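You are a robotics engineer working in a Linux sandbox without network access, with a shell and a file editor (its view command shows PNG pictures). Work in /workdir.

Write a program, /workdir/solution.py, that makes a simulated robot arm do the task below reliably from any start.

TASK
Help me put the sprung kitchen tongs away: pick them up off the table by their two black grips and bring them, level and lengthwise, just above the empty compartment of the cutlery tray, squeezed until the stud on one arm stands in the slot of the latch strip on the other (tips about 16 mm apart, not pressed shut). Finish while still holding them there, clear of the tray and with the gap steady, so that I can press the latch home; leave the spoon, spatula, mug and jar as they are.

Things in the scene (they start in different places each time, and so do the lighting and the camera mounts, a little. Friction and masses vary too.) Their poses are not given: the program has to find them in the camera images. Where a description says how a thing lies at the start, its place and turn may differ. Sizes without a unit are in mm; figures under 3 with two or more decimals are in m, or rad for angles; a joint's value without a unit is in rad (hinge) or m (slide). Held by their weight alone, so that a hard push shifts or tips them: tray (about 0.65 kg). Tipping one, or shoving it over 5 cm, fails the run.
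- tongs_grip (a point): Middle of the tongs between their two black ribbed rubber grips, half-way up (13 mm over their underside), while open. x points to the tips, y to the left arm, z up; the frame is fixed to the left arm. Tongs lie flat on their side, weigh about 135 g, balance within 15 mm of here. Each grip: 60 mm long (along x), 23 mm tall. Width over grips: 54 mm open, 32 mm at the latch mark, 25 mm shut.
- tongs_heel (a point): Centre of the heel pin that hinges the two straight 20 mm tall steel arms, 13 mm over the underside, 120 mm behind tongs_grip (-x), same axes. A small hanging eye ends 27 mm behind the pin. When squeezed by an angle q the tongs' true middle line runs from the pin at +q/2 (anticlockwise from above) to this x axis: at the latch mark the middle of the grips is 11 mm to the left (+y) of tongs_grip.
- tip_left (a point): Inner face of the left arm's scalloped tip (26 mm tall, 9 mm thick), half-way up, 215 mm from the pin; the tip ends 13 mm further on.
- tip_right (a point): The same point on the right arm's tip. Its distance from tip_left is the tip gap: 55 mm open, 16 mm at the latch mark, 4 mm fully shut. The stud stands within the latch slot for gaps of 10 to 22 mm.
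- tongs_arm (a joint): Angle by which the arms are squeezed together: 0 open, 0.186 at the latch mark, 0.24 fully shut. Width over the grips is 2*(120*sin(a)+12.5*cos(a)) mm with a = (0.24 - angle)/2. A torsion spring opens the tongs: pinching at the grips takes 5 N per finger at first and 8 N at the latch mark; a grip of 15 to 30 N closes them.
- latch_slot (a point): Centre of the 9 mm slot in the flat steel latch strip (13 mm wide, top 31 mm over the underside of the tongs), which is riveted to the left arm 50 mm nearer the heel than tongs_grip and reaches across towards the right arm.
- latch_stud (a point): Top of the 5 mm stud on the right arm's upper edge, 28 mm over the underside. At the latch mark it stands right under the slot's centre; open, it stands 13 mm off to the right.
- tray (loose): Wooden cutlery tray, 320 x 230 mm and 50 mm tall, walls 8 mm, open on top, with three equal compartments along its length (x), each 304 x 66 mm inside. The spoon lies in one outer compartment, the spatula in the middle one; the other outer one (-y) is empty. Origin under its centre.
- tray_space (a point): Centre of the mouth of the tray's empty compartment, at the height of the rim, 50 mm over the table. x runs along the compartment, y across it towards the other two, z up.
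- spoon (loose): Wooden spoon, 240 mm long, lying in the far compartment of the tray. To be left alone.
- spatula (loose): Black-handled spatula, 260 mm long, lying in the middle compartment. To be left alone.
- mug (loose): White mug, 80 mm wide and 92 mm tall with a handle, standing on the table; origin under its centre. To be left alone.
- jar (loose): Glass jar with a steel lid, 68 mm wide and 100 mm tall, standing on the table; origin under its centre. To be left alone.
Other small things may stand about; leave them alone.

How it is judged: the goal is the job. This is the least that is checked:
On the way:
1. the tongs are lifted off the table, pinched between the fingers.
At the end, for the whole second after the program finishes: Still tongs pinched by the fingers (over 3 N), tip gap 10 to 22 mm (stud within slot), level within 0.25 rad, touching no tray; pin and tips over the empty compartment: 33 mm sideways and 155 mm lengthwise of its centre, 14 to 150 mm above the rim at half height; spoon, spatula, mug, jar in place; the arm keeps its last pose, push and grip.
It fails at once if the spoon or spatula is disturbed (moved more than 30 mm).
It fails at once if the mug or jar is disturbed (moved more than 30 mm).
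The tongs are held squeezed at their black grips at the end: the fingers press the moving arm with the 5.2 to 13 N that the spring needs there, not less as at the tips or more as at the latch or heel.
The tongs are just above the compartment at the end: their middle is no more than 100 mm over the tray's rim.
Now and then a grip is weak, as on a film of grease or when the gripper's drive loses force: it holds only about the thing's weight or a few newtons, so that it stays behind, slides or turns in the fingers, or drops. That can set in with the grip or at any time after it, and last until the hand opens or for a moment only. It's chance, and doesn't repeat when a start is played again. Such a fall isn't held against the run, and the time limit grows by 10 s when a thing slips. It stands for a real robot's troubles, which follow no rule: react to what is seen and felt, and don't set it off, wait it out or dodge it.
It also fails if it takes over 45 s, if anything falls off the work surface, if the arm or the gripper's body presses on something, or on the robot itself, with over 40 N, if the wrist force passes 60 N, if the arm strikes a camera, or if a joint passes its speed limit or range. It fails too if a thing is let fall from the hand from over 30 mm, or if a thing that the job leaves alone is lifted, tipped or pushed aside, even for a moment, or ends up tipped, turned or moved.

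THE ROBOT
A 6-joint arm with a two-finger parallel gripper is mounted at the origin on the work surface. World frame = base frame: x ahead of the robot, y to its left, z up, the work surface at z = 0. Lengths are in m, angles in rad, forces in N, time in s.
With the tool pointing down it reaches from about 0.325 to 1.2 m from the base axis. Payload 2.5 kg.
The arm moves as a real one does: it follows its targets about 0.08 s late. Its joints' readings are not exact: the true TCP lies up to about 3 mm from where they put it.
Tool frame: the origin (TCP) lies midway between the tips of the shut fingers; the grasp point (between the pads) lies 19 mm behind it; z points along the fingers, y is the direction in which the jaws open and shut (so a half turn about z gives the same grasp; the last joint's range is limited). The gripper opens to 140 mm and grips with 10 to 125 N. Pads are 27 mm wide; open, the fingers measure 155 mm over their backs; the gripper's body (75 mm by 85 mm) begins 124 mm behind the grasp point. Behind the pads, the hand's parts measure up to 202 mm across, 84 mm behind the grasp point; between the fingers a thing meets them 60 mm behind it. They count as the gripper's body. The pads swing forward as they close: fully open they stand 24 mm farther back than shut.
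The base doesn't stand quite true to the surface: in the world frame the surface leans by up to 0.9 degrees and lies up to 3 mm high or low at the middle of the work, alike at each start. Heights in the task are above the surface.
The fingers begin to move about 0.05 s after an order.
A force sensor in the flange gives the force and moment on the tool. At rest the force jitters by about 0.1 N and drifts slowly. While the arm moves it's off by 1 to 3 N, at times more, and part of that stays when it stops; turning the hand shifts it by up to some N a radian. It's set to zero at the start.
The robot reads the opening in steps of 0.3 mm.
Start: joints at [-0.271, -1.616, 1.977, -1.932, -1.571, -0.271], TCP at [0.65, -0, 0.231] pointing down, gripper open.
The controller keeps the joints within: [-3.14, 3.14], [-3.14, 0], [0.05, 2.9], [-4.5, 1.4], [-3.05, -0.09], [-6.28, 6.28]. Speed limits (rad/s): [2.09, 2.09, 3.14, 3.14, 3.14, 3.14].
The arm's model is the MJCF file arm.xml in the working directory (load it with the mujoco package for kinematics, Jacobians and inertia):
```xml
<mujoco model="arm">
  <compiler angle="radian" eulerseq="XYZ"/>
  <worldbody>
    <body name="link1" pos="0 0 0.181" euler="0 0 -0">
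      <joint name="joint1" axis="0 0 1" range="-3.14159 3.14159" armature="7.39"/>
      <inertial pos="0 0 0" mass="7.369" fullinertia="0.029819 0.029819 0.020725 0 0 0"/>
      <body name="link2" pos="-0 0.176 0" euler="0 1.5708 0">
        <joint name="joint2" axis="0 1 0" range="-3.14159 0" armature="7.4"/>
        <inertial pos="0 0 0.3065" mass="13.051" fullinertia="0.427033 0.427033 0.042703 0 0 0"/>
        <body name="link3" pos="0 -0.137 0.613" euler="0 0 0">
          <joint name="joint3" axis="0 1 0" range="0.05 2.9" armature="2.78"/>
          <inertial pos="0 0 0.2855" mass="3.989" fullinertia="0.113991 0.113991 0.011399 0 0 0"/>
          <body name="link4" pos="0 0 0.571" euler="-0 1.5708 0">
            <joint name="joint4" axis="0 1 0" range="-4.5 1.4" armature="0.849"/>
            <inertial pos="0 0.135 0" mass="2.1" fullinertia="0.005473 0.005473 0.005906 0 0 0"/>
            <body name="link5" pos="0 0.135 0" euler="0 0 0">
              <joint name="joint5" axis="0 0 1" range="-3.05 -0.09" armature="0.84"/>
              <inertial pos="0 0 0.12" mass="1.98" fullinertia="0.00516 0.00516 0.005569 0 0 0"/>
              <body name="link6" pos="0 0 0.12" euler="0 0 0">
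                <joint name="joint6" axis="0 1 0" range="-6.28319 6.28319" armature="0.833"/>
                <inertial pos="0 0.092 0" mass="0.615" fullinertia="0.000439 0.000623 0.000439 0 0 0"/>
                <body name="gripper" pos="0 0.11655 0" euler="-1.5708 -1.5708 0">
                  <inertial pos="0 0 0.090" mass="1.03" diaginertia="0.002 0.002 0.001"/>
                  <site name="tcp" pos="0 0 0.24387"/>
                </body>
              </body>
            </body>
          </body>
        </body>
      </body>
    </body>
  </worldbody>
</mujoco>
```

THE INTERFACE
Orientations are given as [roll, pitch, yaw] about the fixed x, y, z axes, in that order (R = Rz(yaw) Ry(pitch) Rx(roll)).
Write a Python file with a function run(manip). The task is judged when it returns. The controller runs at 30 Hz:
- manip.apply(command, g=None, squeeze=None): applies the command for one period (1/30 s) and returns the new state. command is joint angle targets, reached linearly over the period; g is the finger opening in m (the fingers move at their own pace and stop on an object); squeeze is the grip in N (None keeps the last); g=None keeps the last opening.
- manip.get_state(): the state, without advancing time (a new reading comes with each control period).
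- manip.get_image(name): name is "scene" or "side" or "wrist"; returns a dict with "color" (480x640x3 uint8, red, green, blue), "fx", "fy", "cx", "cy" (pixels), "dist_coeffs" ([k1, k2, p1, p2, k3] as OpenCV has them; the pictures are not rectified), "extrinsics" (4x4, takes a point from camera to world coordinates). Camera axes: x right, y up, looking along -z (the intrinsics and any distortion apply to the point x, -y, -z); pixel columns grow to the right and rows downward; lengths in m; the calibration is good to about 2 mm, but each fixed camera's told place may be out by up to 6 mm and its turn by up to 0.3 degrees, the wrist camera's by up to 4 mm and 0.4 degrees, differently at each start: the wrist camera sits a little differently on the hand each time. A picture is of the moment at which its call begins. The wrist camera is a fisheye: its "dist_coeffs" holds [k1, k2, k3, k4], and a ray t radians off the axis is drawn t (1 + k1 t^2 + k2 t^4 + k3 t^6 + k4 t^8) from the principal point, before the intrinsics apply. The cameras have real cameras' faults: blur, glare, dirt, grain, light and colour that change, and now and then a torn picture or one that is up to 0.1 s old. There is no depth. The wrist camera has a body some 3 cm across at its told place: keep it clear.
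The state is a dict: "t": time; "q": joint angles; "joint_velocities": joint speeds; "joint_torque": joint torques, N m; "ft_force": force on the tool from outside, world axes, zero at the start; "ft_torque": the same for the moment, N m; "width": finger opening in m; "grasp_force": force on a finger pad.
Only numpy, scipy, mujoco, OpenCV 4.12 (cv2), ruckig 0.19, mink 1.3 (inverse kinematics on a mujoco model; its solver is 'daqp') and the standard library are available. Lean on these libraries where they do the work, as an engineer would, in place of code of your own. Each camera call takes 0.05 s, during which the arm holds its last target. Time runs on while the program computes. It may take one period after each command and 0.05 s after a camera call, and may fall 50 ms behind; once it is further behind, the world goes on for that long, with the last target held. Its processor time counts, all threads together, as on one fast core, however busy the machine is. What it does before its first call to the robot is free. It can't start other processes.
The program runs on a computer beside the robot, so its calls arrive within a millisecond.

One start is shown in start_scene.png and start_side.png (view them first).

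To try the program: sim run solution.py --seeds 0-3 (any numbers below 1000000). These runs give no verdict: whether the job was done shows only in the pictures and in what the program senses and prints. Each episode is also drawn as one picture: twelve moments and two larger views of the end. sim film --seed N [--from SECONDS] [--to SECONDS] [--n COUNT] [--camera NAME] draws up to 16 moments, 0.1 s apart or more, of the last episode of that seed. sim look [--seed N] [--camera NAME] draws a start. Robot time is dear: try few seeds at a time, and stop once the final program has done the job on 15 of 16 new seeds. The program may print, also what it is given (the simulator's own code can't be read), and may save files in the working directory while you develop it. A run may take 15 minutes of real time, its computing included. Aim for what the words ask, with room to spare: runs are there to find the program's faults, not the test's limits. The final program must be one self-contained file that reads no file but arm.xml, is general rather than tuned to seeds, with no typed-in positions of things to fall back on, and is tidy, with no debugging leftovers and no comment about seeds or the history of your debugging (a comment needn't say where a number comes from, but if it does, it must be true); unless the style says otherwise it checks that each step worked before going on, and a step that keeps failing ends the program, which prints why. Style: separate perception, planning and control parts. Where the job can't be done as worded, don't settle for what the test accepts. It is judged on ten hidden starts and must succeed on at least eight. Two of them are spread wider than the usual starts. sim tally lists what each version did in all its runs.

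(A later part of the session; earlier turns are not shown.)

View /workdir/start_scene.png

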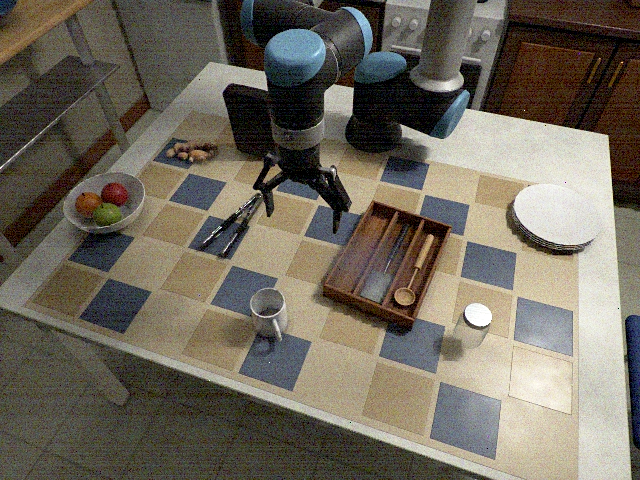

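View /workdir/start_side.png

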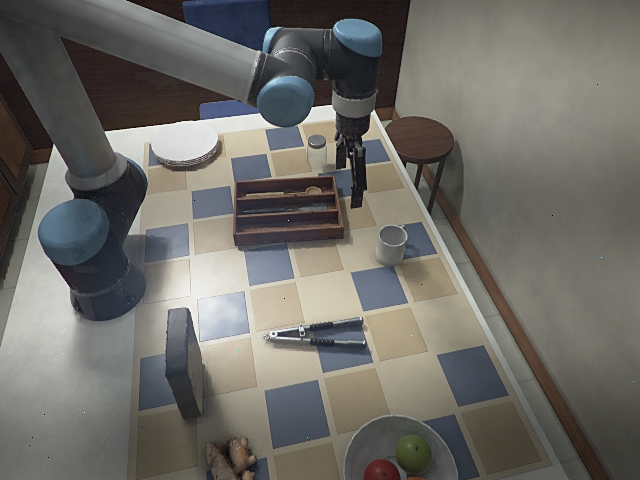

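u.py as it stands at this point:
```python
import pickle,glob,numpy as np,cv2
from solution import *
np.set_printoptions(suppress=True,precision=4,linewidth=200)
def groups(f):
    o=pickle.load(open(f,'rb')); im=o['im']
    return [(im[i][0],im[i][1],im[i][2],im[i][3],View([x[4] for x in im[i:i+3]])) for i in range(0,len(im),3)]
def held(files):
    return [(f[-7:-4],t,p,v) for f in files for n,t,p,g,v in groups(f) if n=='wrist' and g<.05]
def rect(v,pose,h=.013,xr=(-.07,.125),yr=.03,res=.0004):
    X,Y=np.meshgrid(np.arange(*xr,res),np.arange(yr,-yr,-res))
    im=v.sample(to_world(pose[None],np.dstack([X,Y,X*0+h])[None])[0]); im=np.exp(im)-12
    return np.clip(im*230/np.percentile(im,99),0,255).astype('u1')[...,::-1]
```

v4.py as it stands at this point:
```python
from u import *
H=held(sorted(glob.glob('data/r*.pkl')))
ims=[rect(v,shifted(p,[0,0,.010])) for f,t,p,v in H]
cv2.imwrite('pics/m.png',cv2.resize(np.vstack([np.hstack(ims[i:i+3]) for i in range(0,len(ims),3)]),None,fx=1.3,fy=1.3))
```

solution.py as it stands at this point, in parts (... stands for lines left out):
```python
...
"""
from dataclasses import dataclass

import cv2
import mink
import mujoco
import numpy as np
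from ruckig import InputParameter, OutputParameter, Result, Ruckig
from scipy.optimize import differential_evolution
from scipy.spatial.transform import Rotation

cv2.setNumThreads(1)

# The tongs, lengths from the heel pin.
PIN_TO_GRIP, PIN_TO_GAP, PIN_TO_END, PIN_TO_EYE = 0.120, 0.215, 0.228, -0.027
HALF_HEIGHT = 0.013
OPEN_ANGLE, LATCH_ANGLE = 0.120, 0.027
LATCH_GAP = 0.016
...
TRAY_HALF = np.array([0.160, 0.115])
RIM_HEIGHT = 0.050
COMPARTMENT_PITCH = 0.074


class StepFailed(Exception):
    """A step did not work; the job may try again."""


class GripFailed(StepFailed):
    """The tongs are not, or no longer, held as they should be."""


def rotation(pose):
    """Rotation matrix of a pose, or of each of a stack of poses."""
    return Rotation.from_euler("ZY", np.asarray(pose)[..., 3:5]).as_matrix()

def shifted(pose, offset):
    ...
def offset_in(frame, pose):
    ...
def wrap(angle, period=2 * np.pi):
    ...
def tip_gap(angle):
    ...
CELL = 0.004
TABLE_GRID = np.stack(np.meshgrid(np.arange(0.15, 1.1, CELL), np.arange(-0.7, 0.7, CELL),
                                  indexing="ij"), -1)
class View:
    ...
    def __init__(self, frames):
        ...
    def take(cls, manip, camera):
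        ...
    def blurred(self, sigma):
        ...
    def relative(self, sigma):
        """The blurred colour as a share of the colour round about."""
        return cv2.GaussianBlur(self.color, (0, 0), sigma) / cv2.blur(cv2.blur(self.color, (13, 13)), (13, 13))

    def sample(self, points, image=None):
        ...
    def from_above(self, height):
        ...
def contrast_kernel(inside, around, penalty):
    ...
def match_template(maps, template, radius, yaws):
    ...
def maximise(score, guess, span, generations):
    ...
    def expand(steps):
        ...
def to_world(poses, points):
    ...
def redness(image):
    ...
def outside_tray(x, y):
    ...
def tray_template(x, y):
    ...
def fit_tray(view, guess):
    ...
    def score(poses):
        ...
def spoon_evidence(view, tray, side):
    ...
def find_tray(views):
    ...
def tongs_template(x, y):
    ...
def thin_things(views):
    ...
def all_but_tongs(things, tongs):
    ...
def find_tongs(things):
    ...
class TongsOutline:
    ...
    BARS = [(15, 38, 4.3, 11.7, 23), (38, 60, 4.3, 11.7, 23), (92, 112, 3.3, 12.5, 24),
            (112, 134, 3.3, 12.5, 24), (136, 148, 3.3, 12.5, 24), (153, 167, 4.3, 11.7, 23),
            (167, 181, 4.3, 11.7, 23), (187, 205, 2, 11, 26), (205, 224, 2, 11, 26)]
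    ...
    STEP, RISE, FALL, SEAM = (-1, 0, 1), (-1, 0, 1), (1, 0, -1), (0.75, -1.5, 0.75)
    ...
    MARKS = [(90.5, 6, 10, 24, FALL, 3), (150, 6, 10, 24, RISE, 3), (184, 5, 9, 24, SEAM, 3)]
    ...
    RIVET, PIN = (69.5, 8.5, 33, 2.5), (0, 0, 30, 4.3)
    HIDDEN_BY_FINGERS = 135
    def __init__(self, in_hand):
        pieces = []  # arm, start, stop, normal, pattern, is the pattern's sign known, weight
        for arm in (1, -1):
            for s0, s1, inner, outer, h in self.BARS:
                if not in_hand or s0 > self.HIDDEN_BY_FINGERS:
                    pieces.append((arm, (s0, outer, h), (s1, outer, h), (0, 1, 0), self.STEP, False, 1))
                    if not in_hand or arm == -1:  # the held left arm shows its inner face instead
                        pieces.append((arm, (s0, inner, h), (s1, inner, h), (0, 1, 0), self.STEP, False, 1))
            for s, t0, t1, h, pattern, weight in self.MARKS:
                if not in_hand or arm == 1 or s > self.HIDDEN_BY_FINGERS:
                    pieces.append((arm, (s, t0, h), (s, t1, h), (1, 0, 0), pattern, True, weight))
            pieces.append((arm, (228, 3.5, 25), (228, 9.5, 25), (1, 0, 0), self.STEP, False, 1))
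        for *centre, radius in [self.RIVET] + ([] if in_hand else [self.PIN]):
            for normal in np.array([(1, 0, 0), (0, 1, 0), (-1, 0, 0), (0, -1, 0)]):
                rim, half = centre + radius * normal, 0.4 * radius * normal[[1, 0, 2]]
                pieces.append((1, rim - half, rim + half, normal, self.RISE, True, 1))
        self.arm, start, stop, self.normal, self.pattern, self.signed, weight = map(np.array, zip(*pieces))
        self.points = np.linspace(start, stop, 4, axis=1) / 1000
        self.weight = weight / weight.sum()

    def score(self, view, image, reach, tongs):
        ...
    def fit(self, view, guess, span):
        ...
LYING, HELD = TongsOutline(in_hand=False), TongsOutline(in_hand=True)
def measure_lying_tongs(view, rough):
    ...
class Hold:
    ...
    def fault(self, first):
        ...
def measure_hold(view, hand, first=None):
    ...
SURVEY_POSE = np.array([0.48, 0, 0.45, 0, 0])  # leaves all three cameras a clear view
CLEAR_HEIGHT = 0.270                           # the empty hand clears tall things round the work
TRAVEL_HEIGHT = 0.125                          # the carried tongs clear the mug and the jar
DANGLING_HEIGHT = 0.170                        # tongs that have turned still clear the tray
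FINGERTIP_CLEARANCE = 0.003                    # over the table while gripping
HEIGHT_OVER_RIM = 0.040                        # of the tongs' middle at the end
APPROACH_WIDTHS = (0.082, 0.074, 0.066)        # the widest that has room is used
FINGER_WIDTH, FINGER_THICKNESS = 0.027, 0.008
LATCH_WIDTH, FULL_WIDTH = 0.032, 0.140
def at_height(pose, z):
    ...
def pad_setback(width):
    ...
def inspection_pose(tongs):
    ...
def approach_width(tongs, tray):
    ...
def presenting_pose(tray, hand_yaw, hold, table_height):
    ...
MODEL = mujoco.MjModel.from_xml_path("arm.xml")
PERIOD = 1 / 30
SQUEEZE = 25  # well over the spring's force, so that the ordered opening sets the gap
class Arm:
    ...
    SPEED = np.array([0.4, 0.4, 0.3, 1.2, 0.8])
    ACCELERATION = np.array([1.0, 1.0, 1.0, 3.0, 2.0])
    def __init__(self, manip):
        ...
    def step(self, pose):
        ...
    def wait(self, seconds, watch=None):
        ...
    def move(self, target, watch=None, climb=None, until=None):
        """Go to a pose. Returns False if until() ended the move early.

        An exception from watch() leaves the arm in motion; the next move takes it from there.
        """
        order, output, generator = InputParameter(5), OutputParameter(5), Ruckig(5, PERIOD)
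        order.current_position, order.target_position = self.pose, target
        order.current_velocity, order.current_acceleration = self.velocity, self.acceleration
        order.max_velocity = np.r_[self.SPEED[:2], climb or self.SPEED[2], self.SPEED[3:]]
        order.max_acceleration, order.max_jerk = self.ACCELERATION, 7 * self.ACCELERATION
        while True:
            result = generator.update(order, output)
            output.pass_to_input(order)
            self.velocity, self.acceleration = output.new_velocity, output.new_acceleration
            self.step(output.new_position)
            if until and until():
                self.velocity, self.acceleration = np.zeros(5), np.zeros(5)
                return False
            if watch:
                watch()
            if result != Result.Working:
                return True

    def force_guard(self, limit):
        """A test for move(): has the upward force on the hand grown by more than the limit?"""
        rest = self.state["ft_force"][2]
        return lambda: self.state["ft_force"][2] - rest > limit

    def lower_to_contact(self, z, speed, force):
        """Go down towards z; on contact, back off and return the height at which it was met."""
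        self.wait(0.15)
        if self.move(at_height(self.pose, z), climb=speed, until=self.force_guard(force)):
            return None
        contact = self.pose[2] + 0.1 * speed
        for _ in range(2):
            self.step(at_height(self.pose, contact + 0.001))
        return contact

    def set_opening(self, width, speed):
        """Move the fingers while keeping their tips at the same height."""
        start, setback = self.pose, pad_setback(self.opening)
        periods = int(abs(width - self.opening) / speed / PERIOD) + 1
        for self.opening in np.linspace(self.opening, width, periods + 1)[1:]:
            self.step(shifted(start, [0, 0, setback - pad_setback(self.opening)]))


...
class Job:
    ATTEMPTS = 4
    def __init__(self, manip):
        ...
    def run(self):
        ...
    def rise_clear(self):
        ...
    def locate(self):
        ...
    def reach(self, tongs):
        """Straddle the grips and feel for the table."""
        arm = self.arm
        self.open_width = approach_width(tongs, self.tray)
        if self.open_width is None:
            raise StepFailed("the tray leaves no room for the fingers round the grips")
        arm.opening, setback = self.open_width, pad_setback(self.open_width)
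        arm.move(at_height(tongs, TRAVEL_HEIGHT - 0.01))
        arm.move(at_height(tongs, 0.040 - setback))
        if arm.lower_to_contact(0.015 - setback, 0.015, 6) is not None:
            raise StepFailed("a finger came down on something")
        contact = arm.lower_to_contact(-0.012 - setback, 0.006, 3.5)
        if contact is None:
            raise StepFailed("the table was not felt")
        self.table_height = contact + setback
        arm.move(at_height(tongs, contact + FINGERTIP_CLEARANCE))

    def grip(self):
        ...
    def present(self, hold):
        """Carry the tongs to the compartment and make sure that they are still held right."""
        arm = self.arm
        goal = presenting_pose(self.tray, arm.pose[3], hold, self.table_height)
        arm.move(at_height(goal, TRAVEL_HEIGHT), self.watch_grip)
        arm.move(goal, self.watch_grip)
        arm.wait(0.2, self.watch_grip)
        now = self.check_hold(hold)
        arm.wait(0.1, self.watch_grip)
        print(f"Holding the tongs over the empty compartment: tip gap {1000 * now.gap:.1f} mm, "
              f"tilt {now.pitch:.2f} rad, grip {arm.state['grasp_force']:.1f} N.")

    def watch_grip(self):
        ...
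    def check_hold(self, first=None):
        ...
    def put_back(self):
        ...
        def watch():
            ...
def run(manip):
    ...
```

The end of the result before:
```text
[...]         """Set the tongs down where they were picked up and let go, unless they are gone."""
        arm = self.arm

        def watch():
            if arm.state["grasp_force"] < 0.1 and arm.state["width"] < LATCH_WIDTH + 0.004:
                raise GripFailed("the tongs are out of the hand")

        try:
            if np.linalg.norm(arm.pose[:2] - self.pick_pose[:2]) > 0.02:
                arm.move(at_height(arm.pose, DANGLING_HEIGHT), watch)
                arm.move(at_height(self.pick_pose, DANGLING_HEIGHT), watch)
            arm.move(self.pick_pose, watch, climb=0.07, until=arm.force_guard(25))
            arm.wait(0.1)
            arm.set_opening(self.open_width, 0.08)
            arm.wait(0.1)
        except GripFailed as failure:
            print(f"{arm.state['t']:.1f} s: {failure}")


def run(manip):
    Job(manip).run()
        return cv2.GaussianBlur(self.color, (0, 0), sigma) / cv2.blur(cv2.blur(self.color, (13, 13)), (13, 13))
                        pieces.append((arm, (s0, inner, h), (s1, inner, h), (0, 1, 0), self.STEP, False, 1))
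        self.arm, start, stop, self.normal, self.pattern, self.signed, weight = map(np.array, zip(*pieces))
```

```bash
cd /workdir; python - <<'E'
s=open('solution.py').read()
def rep(a,b):
    global s
    assert s.count(a)==1,a
    s=s.replace(a,b)
rep("from ruckig import InputParameter, OutputParameter, Result, Ruckig","from ruckig import InputParameter, OutputParameter, Result, Ruckig, Synchronization")
rep('''7 * self.ACCELERATION
''','''7 * self.ACCELERATION
        order.synchronization = Synchronization.Phase
''')
rep('''        return cv2.GaussianBlur(self.color, (0, 0), sigma) / cv2.blur(cv2.blur(self.color, (13, 13)), (13, 13))
''','''        surroundings = cv2.blur(cv2.blur(self.color, (13, 13)), (13, 13))
        return cv2.GaussianBlur(self.color, (0, 0), sigma) / surroundings
''')
rep('''                    pieces.append((arm, (s0, outer, h), (s1, outer, h), (0, 1, 0), self.STEP, False, 1))
                    if not in_hand or arm == -1:  # the held left arm shows its inner face instead
                        pieces.append((arm, (s0, inner, h), (s1, inner, h), (0, 1, 0), self.STEP, False, 1))
''','''                    # In the hand the left arm shows its inner face, which blurs that edge.
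                    for t in [outer] if in_hand and arm == 1 else [outer, inner]:
                        pieces.append((arm, (s0, t, h), (s1, t, h), (0, 1, 0), self.STEP, False, 1))
''')
rep('''        self.arm, start, stop, self.normal, self.pattern, self.signed, weight = map(np.array, zip(*pieces))
''','''        columns = map(np.array, zip(*pieces))
        self.arm, start, stop, self.normal, self.pattern, self.signed, weight = columns
''')
rep('''        """A test for move(): has the upward force on the hand grown by more than the limit?"""
        rest = self.state["ft_force"][2]
        return lambda: self.state["ft_force"][2] - rest > limit
''','''        """A test for move(): has the upward force on the hand grown by more than the limit?

        The wrist force errs while the arm moves, so a small one counts only if a pad feels it too.
        """
        rest = self.state["ft_force"][2]

        def pressed():
            force = self.state["ft_force"][2] - rest
            return force > limit and (self.state["grasp_force"] > 0.3 or force > 10)

        return pressed
''')
rep('''    def force_guard(self''','''    def distance_off(self):
        """How far the joint readings put the TCP from where it was ordered."""
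        reached = mink.Configuration(MODEL, np.array(self.state["q"]))
        tcp = reached.get_transform_frame_to_world("tcp", "site")
        return np.linalg.norm(tcp.translation() - self.pose[:3])

    def force_guard(self''')
rep('''        now = self.check_hold(hold)
''','''        if arm.distance_off() > 0.005:
            raise GripFailed("the hand did not get to the compartment")
        now = self.check_hold(hold)
''')
rep('"""The tongs are not, or no longer, held as they should be."""','"""A step failed with the fingers shut: the tongs must be set down before trying again."""')
rep("contact = self.pose[2] + 0.1 * speed","contact = self.pose[2] + 0.1 * speed  # the arm trails its orders")
rep('''        for self.opening in np.linspace(self.opening, width, periods + 1)[1:]:
            self.step(shifted(start, [0, 0, setback - pad_setback(self.opening)]))''','''        for opening in np.linspace(self.opening, width, periods + 1)[1:]:
            self.opening = opening
            self.step(shifted(start, [0, 0, setback - pad_setback(opening)]))''')
rep("-0.012 - setback, 0.006, 3.5)","-0.012 - setback, 0.006, 2.5)")
open('solution.py','w').write(s)
E
cat > fz.py <<'E'
from u import *
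class M:
    q=np.array([-0.271,-1.616,1.977,-1.932,-1.571,-0.271]); mx=0
    def get_state(s): return dict(q=s.q,width=.14,t=0)
    def apply(s,q,g=None,squeeze=None):
        s.mx=max(s.mx,(abs(q-s.q)*30/[2.09,2.09,3.14,3.14,3.14,3.14]).max()); s.q=q.copy(); return s.get_state()
m=M(); a=Arm(m); r=np.random.default_rng(0); bad=0; off=0
for k in range(250):
    p=np.array([r.uniform(.36,.8),r.uniform(-.45,.45),.125,r.uniform(-3,3),0]); g=np.array([r.uniform(.4,.75),r.uniform(-.45,.35),.125,p[3]+r.uniform(-1.5,1.5),0])
    n=[r.integers(1,50)]
    def w():
        n[0]-=1
        if n[0]==0: raise GripFailed()
    try:
        a.move(at_height(a.pose,.27)); a.move(SURVEY_POSE); a.move(at_height(p,.27)); a.move(p); a.move(at_height(p,.03)); a.move(at_height(a.pose,.025),climb=.015); a.move(a.pose)
        off=max(off,a.distance_off())
        try: a.move(at_height(a.pose,.125),w); a.move(g,w)
        except GripFailed: a.move(at_height(a.pose,.17)) if k%2 else a.move(at_height(p,.02),climb=.07)
    except Exception as e: bad+=1; print(repr(e)[:200])
print(bad,m.mx,off)
E
python fz.py; cat > v9.py <<'E'
from u import *
ims=[]
for f in sorted(glob.glob('data/r*.pkl')):
    _,t,p,v=held([f])[-1]; o=pickle.load(open(f,'rb'))
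    # rim plane seen from the final wrist view, with the commanded tongs axis drawn in
    fr=at_height(p,.054); im=rect(v,fr,0,(-.02,.18),.06,.0004).copy()
    cv2.line(im,(0,150),(500,150),(0,255,0),1)
    for y in(-33,33): cv2.line(im,(0,int(150+y/.4)),(500,int(150+y/.4)),(255,255,0),1)
    ims.append(im[:,:500])
cv2.imwrite('pics/m.png',np.vstack([np.hstack(ims[i:i+3]) for i in range(0,12,3)]))
E
python v9.py
```

View /workdir/pics/m.png

```text
0 0.6945248222715402 7.799467994657462e-16
```

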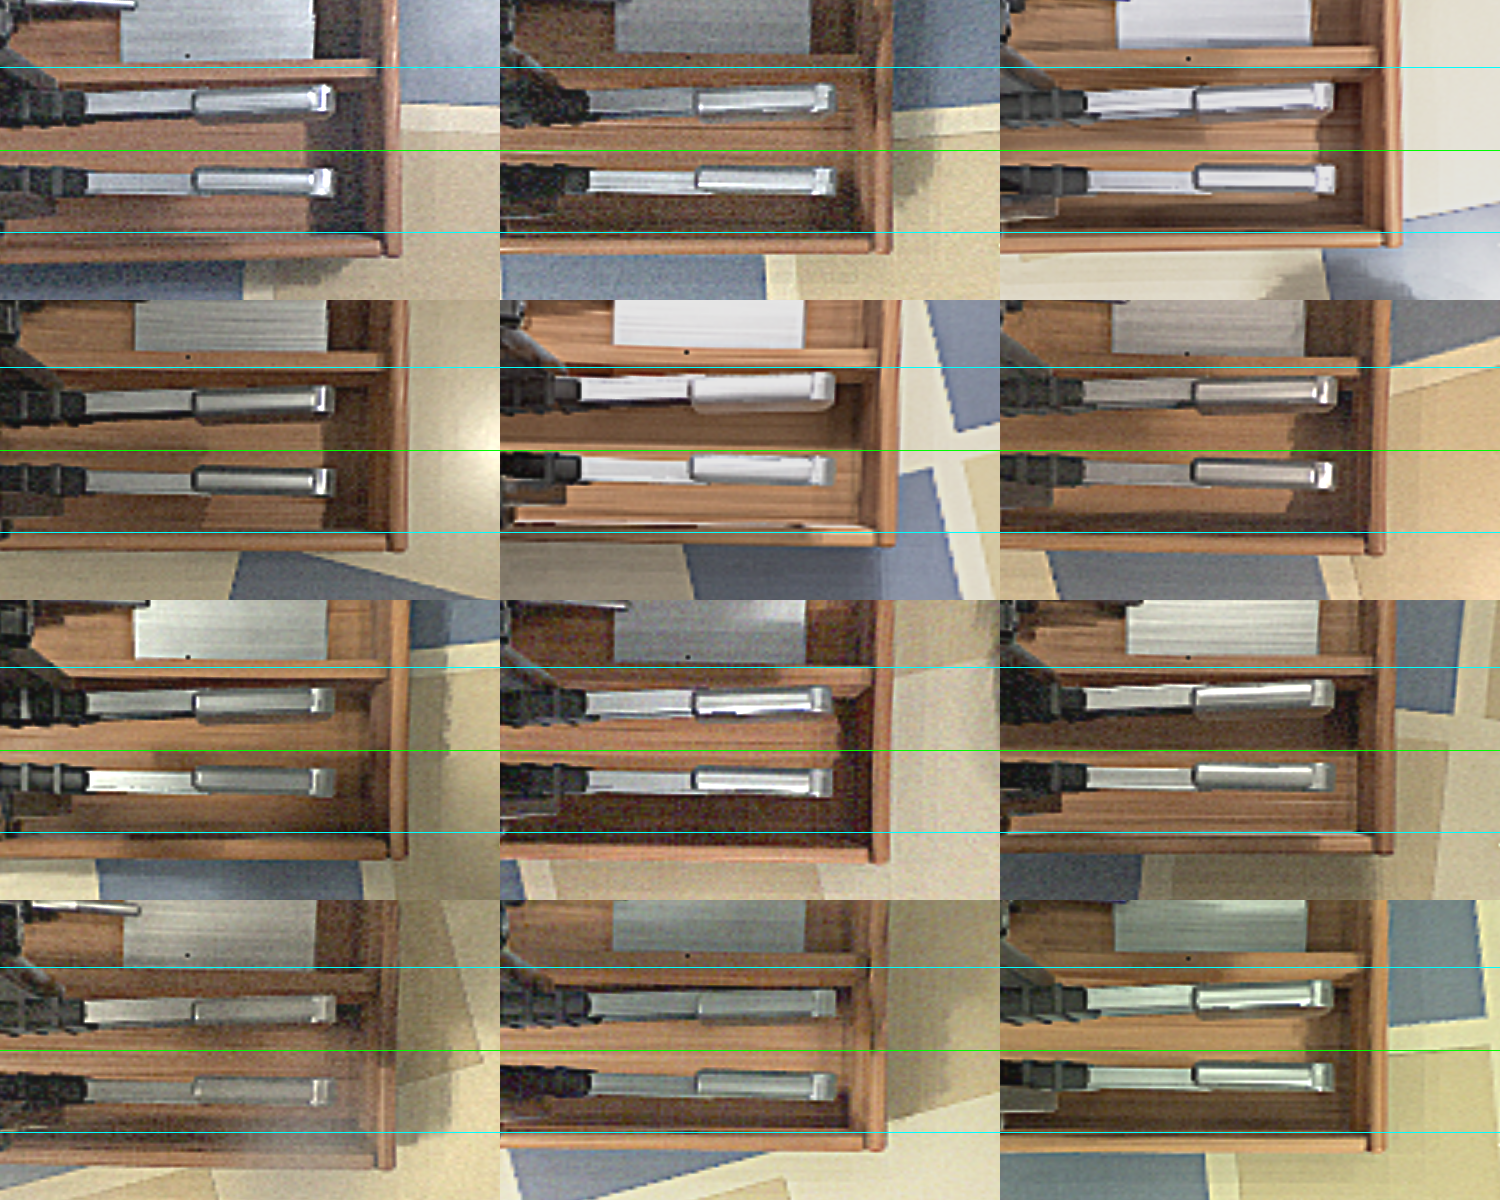

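```bash
cd /workdir; sim run solution.py --seeds 100-107
```

```text
seed 100: ran (18.39 s, 1.57 s of it while the program computed)
  peaks (forces smoothed over 0.04 s; joint_speed as a share of its limit): {'wrist_N': 16.33, 'joint_speed': 0.38}
  printed:
    Holding the tongs over the empty compartment: tip gap 15.9 mm, tilt -0.02 rad, grip 7.3 N.
seed 101: ran (18.22 s, 1.53 s of it while the program computed)
  peaks (forces smoothed over 0.04 s; joint_speed as a share of its limit): {'wrist_N': 13.86, 'joint_speed': 0.36}
  printed:
    Holding the tongs over the empty compartment: tip gap 17.1 mm, tilt 0.03 rad, grip 7.3 N.
seed 102: ran (18.47 s, 1.55 s of it while the program computed)
  peaks (forces smoothed over 0.04 s; joint_speed as a share of its limit): {'wrist_N': 10.05, 'joint_speed': 0.41}
  printed:
    Holding the tongs over the empty compartment: tip gap 16.5 mm, tilt 0.04 rad, grip 7.1 N.
seed 103: ran (18.38 s, 1.57 s of it while the program computed)
  peaks (forces smoothed over 0.04 s; joint_speed as a share of its limit): {'wrist_N': 7.98, 'joint_speed': 0.35}
  printed:
    Holding the tongs over the empty compartment: tip gap 18.0 mm, tilt 0.04 rad, grip 7.3 N.
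seed 104: ran (18.44 s, 1.52 s of it while the program computed)
  peaks (forces smoothed over 0.04 s; joint_speed as a share of its limit): {'wrist_N': 11.33, 'joint_speed': 0.36}
  printed:
    Holding the tongs over the empty compartment: tip gap 17.7 mm, tilt 0.03 rad, grip 7.3 N.
seed 105: ran (18.08 s, 1.47 s of it while the program computed)
  peaks (forces smoothed over 0.04 s; joint_speed as a share of its limit): {'wrist_N': 15.89, 'joint_speed': 0.37}
  printed:
    Holding the tongs over the empty compartment: tip gap 15.6 mm, tilt -0.02 rad, grip 7.1 N.
seed 106: ran (18.22 s, 1.53 s of it while the program computed)
  peaks (forces smoothed over 0.04 s; joint_speed as a share of its limit): {'wrist_N': 6.86, 'joint_speed': 0.4}
  printed:
    Holding the tongs over the empty compartment: tip gap 15.8 mm, tilt -0.03 rad, grip 7.2 N.
seed 107: ran (18.7 s, 1.45 s of it while the program computed)
  peaks (forces smoothed over 0.04 s; joint_speed as a share of its limit): {'wrist_N': 10.36, 'joint_speed': 0.35}
  printed:
    Holding the tongs over the empty compartment: tip gap 16.7 mm, tilt -0.03 rad, grip 7.2 N.
seed 100 drawn, picture: /workdir/pics/film_36_100.png
seed 101 drawn, picture: /workdir/pics/film_36_101.png
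seed 102 drawn, picture: /workdir/pics/film_36_102.png
seed 103 drawn, picture: /workdir/pics/film_36_103.png
seed 104 drawn, picture: /workdir/pics/film_36_104.png
seed 105 drawn, picture: /workdir/pics/film_36_105.png
seed 106 drawn, picture: /workdir/pics/film_36_106.png
seed 107 drawn, picture: /workdir/pics/film_36_107.png
8 run
```

```bash
cd /workdir; sim run solution.py --seeds 108-115 | grep -v drawn; python -c "
import cv2,glob,numpy as np
for k,r in enumerate((range(100,108),range(108,116))):
    ims=[cv2.resize(cv2.imread(glob.glob(f'pics/film_*_{s}.png')[0])[675:],None,fx=.8,fy=.8) for s in r]
    cv2.imwrite(f'pics/end{k}.png',np.vstack([np.hstack(ims[i:i+2]) for i in range(0,8,2)]))"
```

View /workdir/pics/end0.png

View /workdir/pics/end1.png

```text
seed 108: ran (18.09 s, 1.48 s of it while the program computed)
  peaks (forces smoothed over 0.04 s; joint_speed as a share of its limit): {'wrist_N': 9.39, 'joint_speed': 0.47}
  printed:
    Holding the tongs over the empty compartment: tip gap 15.9 mm, tilt -0.02 rad, grip 7.3 N.
seed 109: ran (18.1 s, 1.62 s of it while the program computed)
  peaks (forces smoothed over 0.04 s; joint_speed as a share of its limit): {'wrist_N': 5.52, 'joint_speed': 0.55}
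  printed:
    Holding the tongs over the empty compartment: tip gap 15.1 mm, tilt -0.05 rad, grip 7.1 N.
seed 110: ran (17.82 s, 1.47 s of it while the program computed)
  peaks (forces smoothed over 0.04 s; joint_speed as a share of its limit): {'wrist_N': 8.56, 'joint_speed': 0.39}
  printed:
    Holding the tongs over the empty compartment: tip gap 17.1 mm, tilt 0.04 rad, grip 7.3 N.
seed 111: ran (18.27 s, 1.55 s of it while the program computed)
  peaks (forces smoothed over 0.04 s; joint_speed as a share of its limit): {'wrist_N': 13.51, 'joint_speed': 0.31}
  printed:
    Holding the tongs over the empty compartment: tip gap 16.7 mm, tilt -0.01 rad, grip 7.2 N.
seed 112: ran (18.6 s, 1.62 s of it while the program computed)
  peaks (forces smoothed over 0.04 s; joint_speed as a share of its limit): {'wrist_N': 9.42, 'joint_speed': 0.38}
  printed:
    Holding the tongs over the empty compartment: tip gap 16.3 mm, tilt -0.03 rad, grip 7.2 N.
seed 113: ran (18.28 s, 1.53 s of it while the program computed)
  peaks (forces smoothed over 0.04 s; joint_speed as a share of its limit): {'wrist_N': 14.45, 'joint_speed': 0.55}
  printed:
    Holding the tongs over the empty compartment: tip gap 16.6 mm, tilt 0.02 rad, grip 7.0 N.
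seed 114: ran (18.41 s, 1.43 s of it while the program computed)
  peaks (forces smoothed over 0.04 s; joint_speed as a share of its limit): {'wrist_N': 10.87, 'joint_speed': 0.4}
  printed:
    Holding the tongs over the empty compartment: tip gap 15.8 mm, tilt -0.04 rad, grip 7.2 N.
seed 115: ran (18.03 s, 1.55 s of it while the program computed)
  peaks (forces smoothed over 0.04 s; joint_speed as a share of its limit): {'wrist_N': 16.92, 'joint_speed': 0.35}
  printed:
    Holding the tongs over the empty compartment: tip gap 15.8 mm, tilt -0.05 rad, grip 7.0 N.
8 run
```

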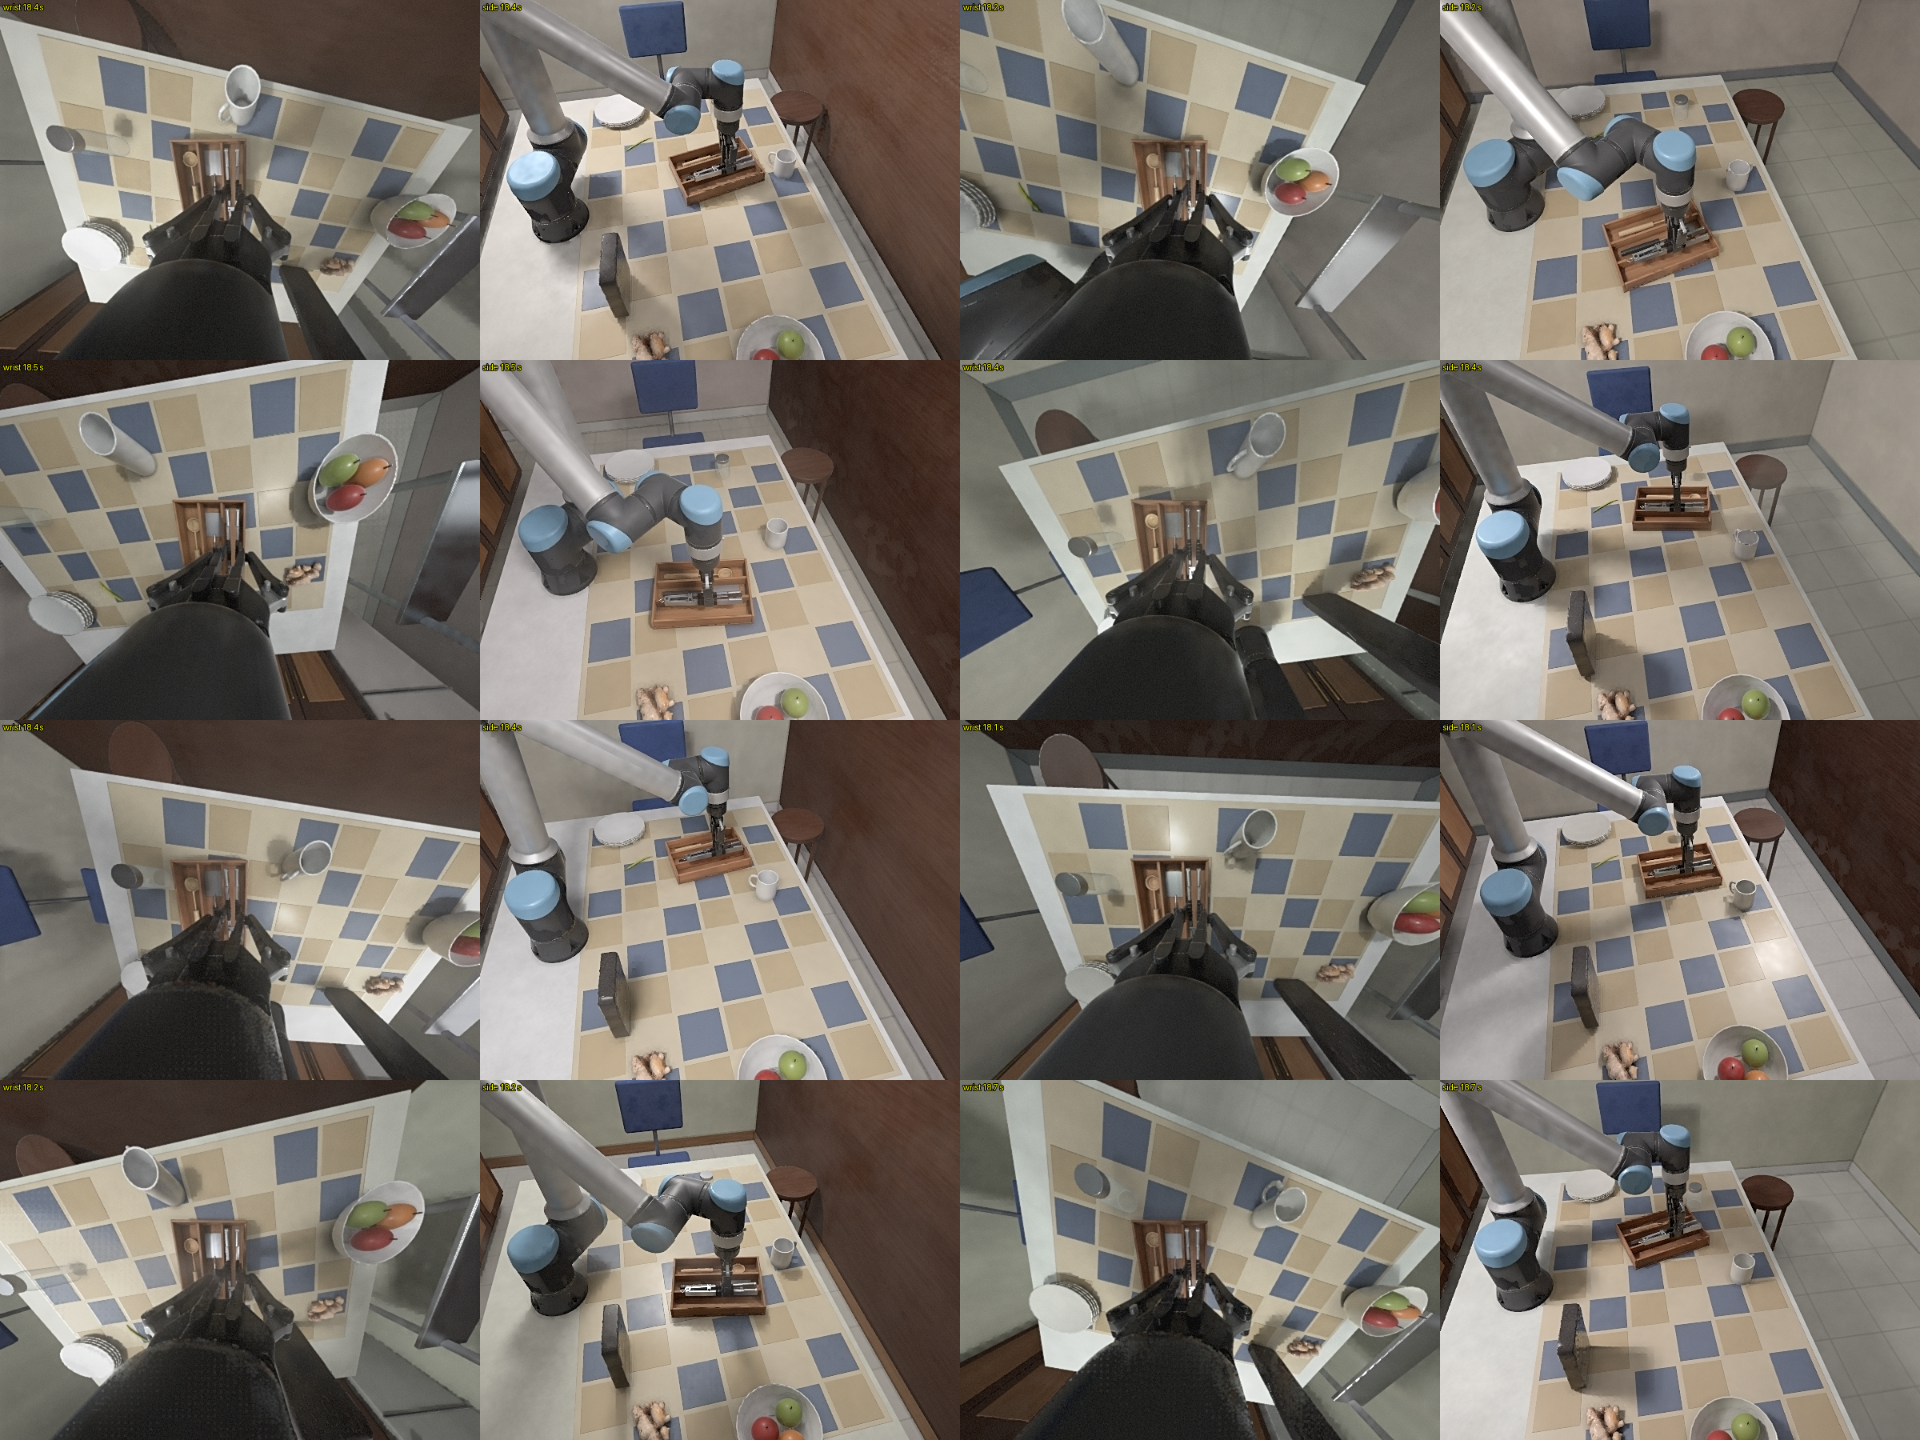

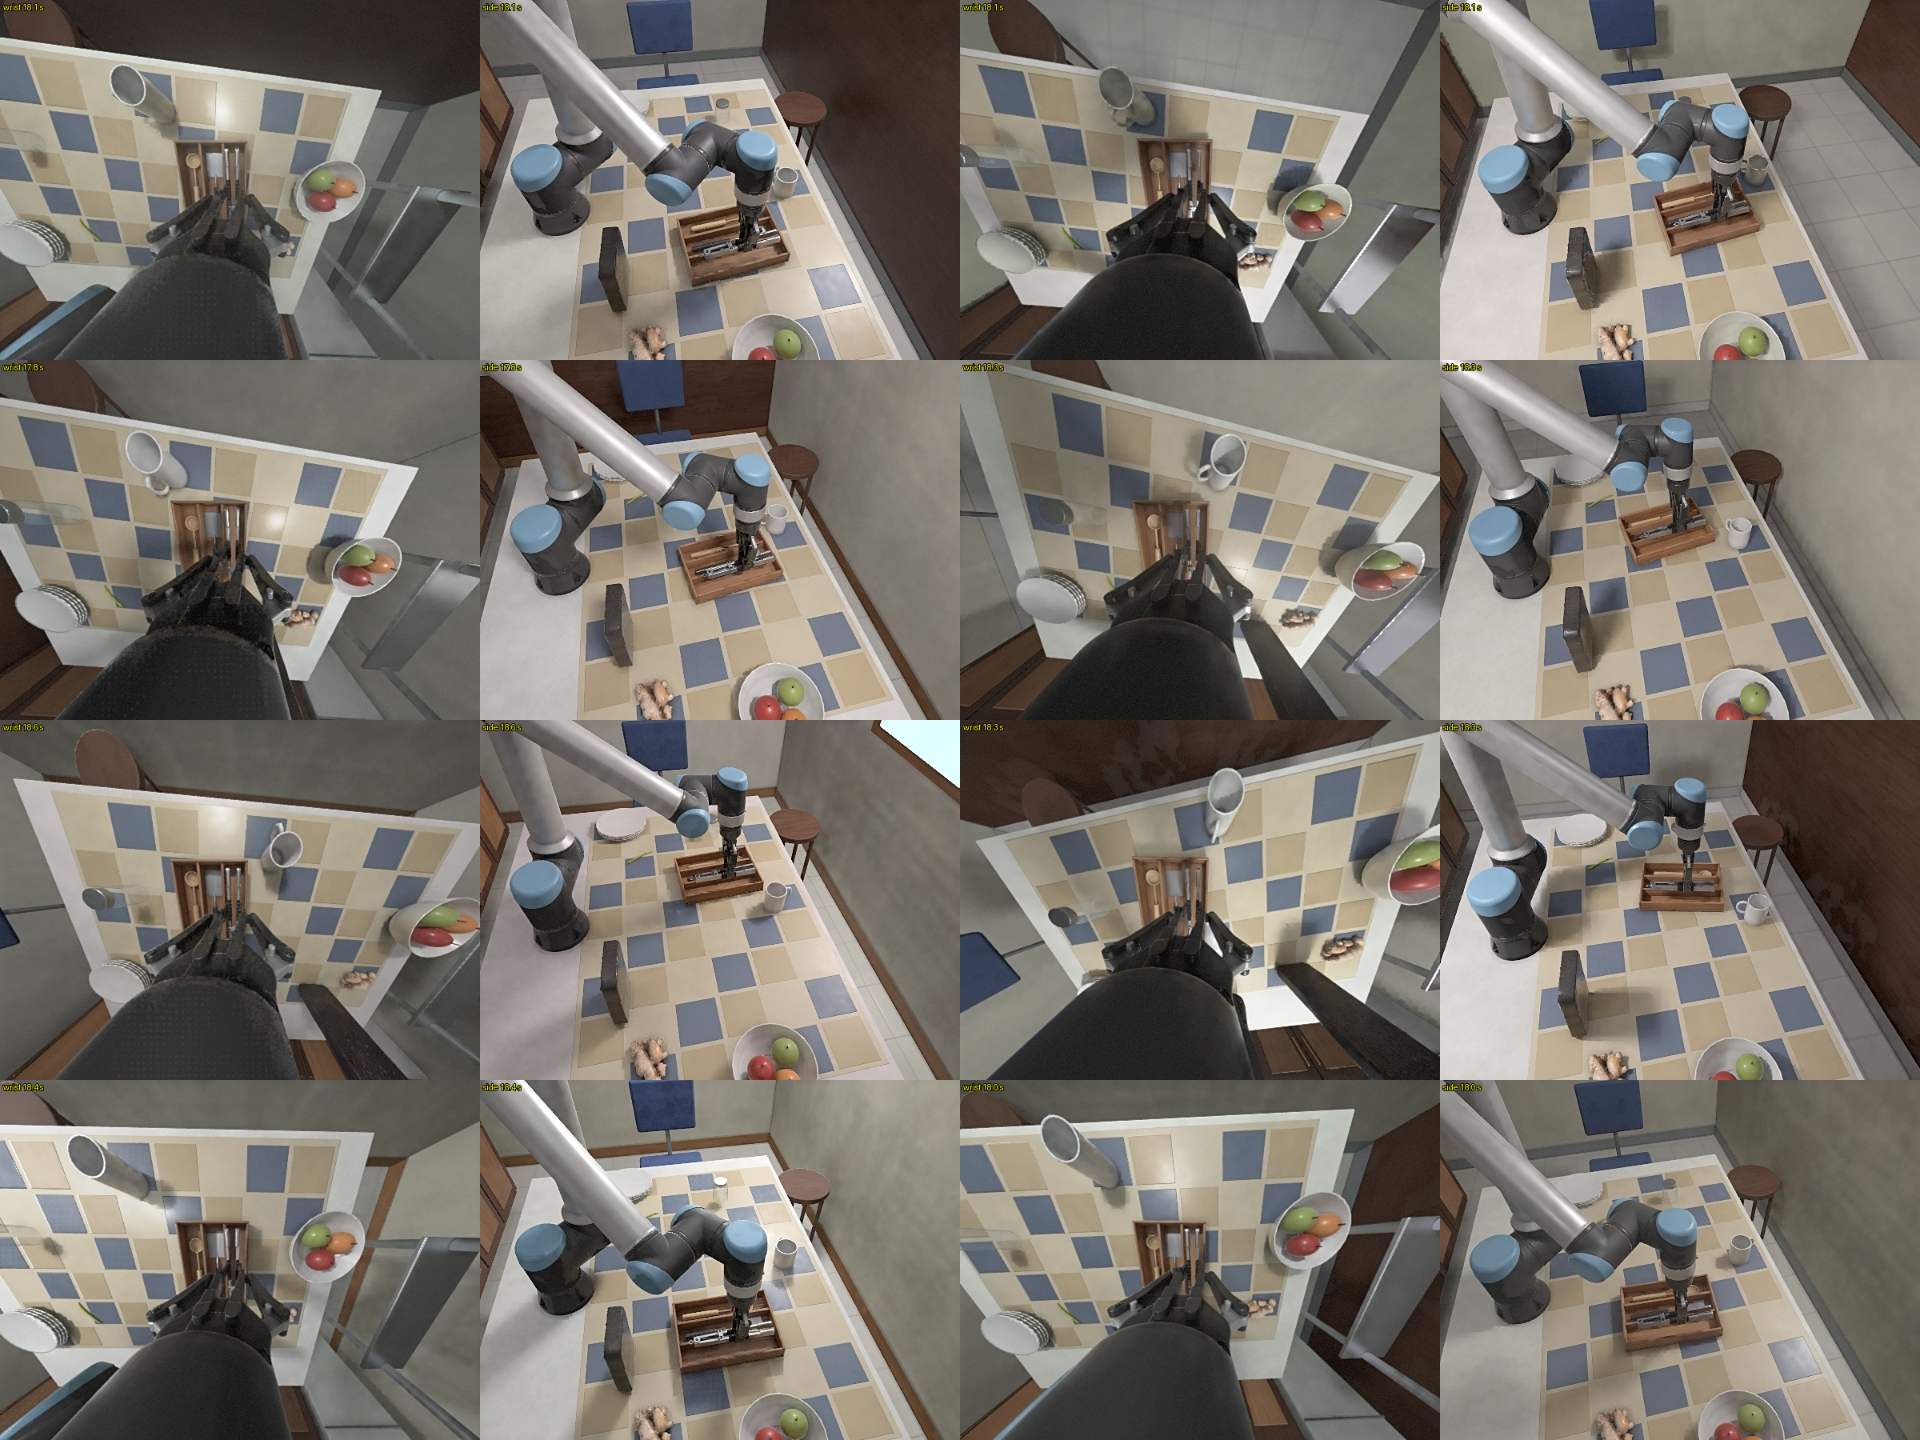

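```bash
cd /workdir; sim tally solution.py | tail -8; mkdir -p /tmp/dev && mv data $(ls *.py | grep -v '^solution.py$') /tmp/dev/; rm -rf __pycache__; ls; grep -niE "seed|debug|pickle|open\(" solution.py
```

```text
version 6, dev.py: 6 runs, on seeds 30-35; peak wrist force 15 N, highest fall 0 mm, largest shift of a thing to be left alone 2 mm
version 7, dev.py: 1 runs, on seeds 40; peak wrist force 11 N, highest fall 86 mm, largest shift of a thing to be left alone 2 mm
version 8, dev.py: 1 runs, on seeds 41; peak wrist force 16 N, highest fall 0 mm, largest shift of a thing to be left alone 2 mm
version 9, dev.py: 1 runs, on seeds 42; peak wrist force 15 N, highest fall 0 mm, largest shift of a thing to be left alone 2 mm
version 10, dev.py: 1 runs, on seeds 43; peak wrist force 35 N, highest fall 44 mm, largest shift of a thing to be left alone 291 mm
version 11, dev.py: 1 runs, on seeds 43; peak wrist force 10 N, highest fall 50 mm, largest shift of a thing to be left alone 2 mm
version 12, dev.py: 1 runs, on seeds 44; peak wrist force 17 N, highest fall 93 mm, largest shift of a thing to be left alone 2 mm
version 13, solution.py as it stands: 16 runs, on seeds 100-115; peak wrist force 17 N, highest fall 0 mm, largest shift of a thing to be left alone 2 mm
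arm.xml
pics
solution.py
start_scene.png
start_side.png
154:        recombination=0.9, tol=0, seed=0, polish=False, vectorized=True, updating="deferred")
```

```bash
cd /workdir; sim tally | head -8
```

```text
versions 1-1: 1 runs
version 2, collect.py: 5 runs, on seeds 5-9; peak wrist force 3 N, highest fall 0 mm, largest shift of a thing to be left alone 2 mm
version 3, exp.py: 2 runs, on seeds 10-11; peak wrist force 38 N, highest fall 0 mm, largest shift of a thing to be left alone 2 mm
version 4, dev.py: 6 runs, on seeds 20-25; peak wrist force 18 N, highest fall 0 mm, largest shift of a thing to be left alone 2 mm
version 5, dev.py: 2 runs, on seeds 26-27; peak wrist force 16 N, highest fall 32 mm, largest shift of a thing to be left alone 2 mm
version 6, dev.py: 6 runs, on seeds 30-35; peak wrist force 15 N, highest fall 0 mm, largest shift of a thing to be left alone 2 mm
version 7, dev.py: 1 runs, on seeds 40; peak wrist force 11 N, highest fall 86 mm, largest shift of a thing to be left alone 2 mm
version 8, dev.py: 1 runs, on seeds 41; peak wrist force 16 N, highest fall 0 mm, largest shift of a thing to be left alone 2 mm
```

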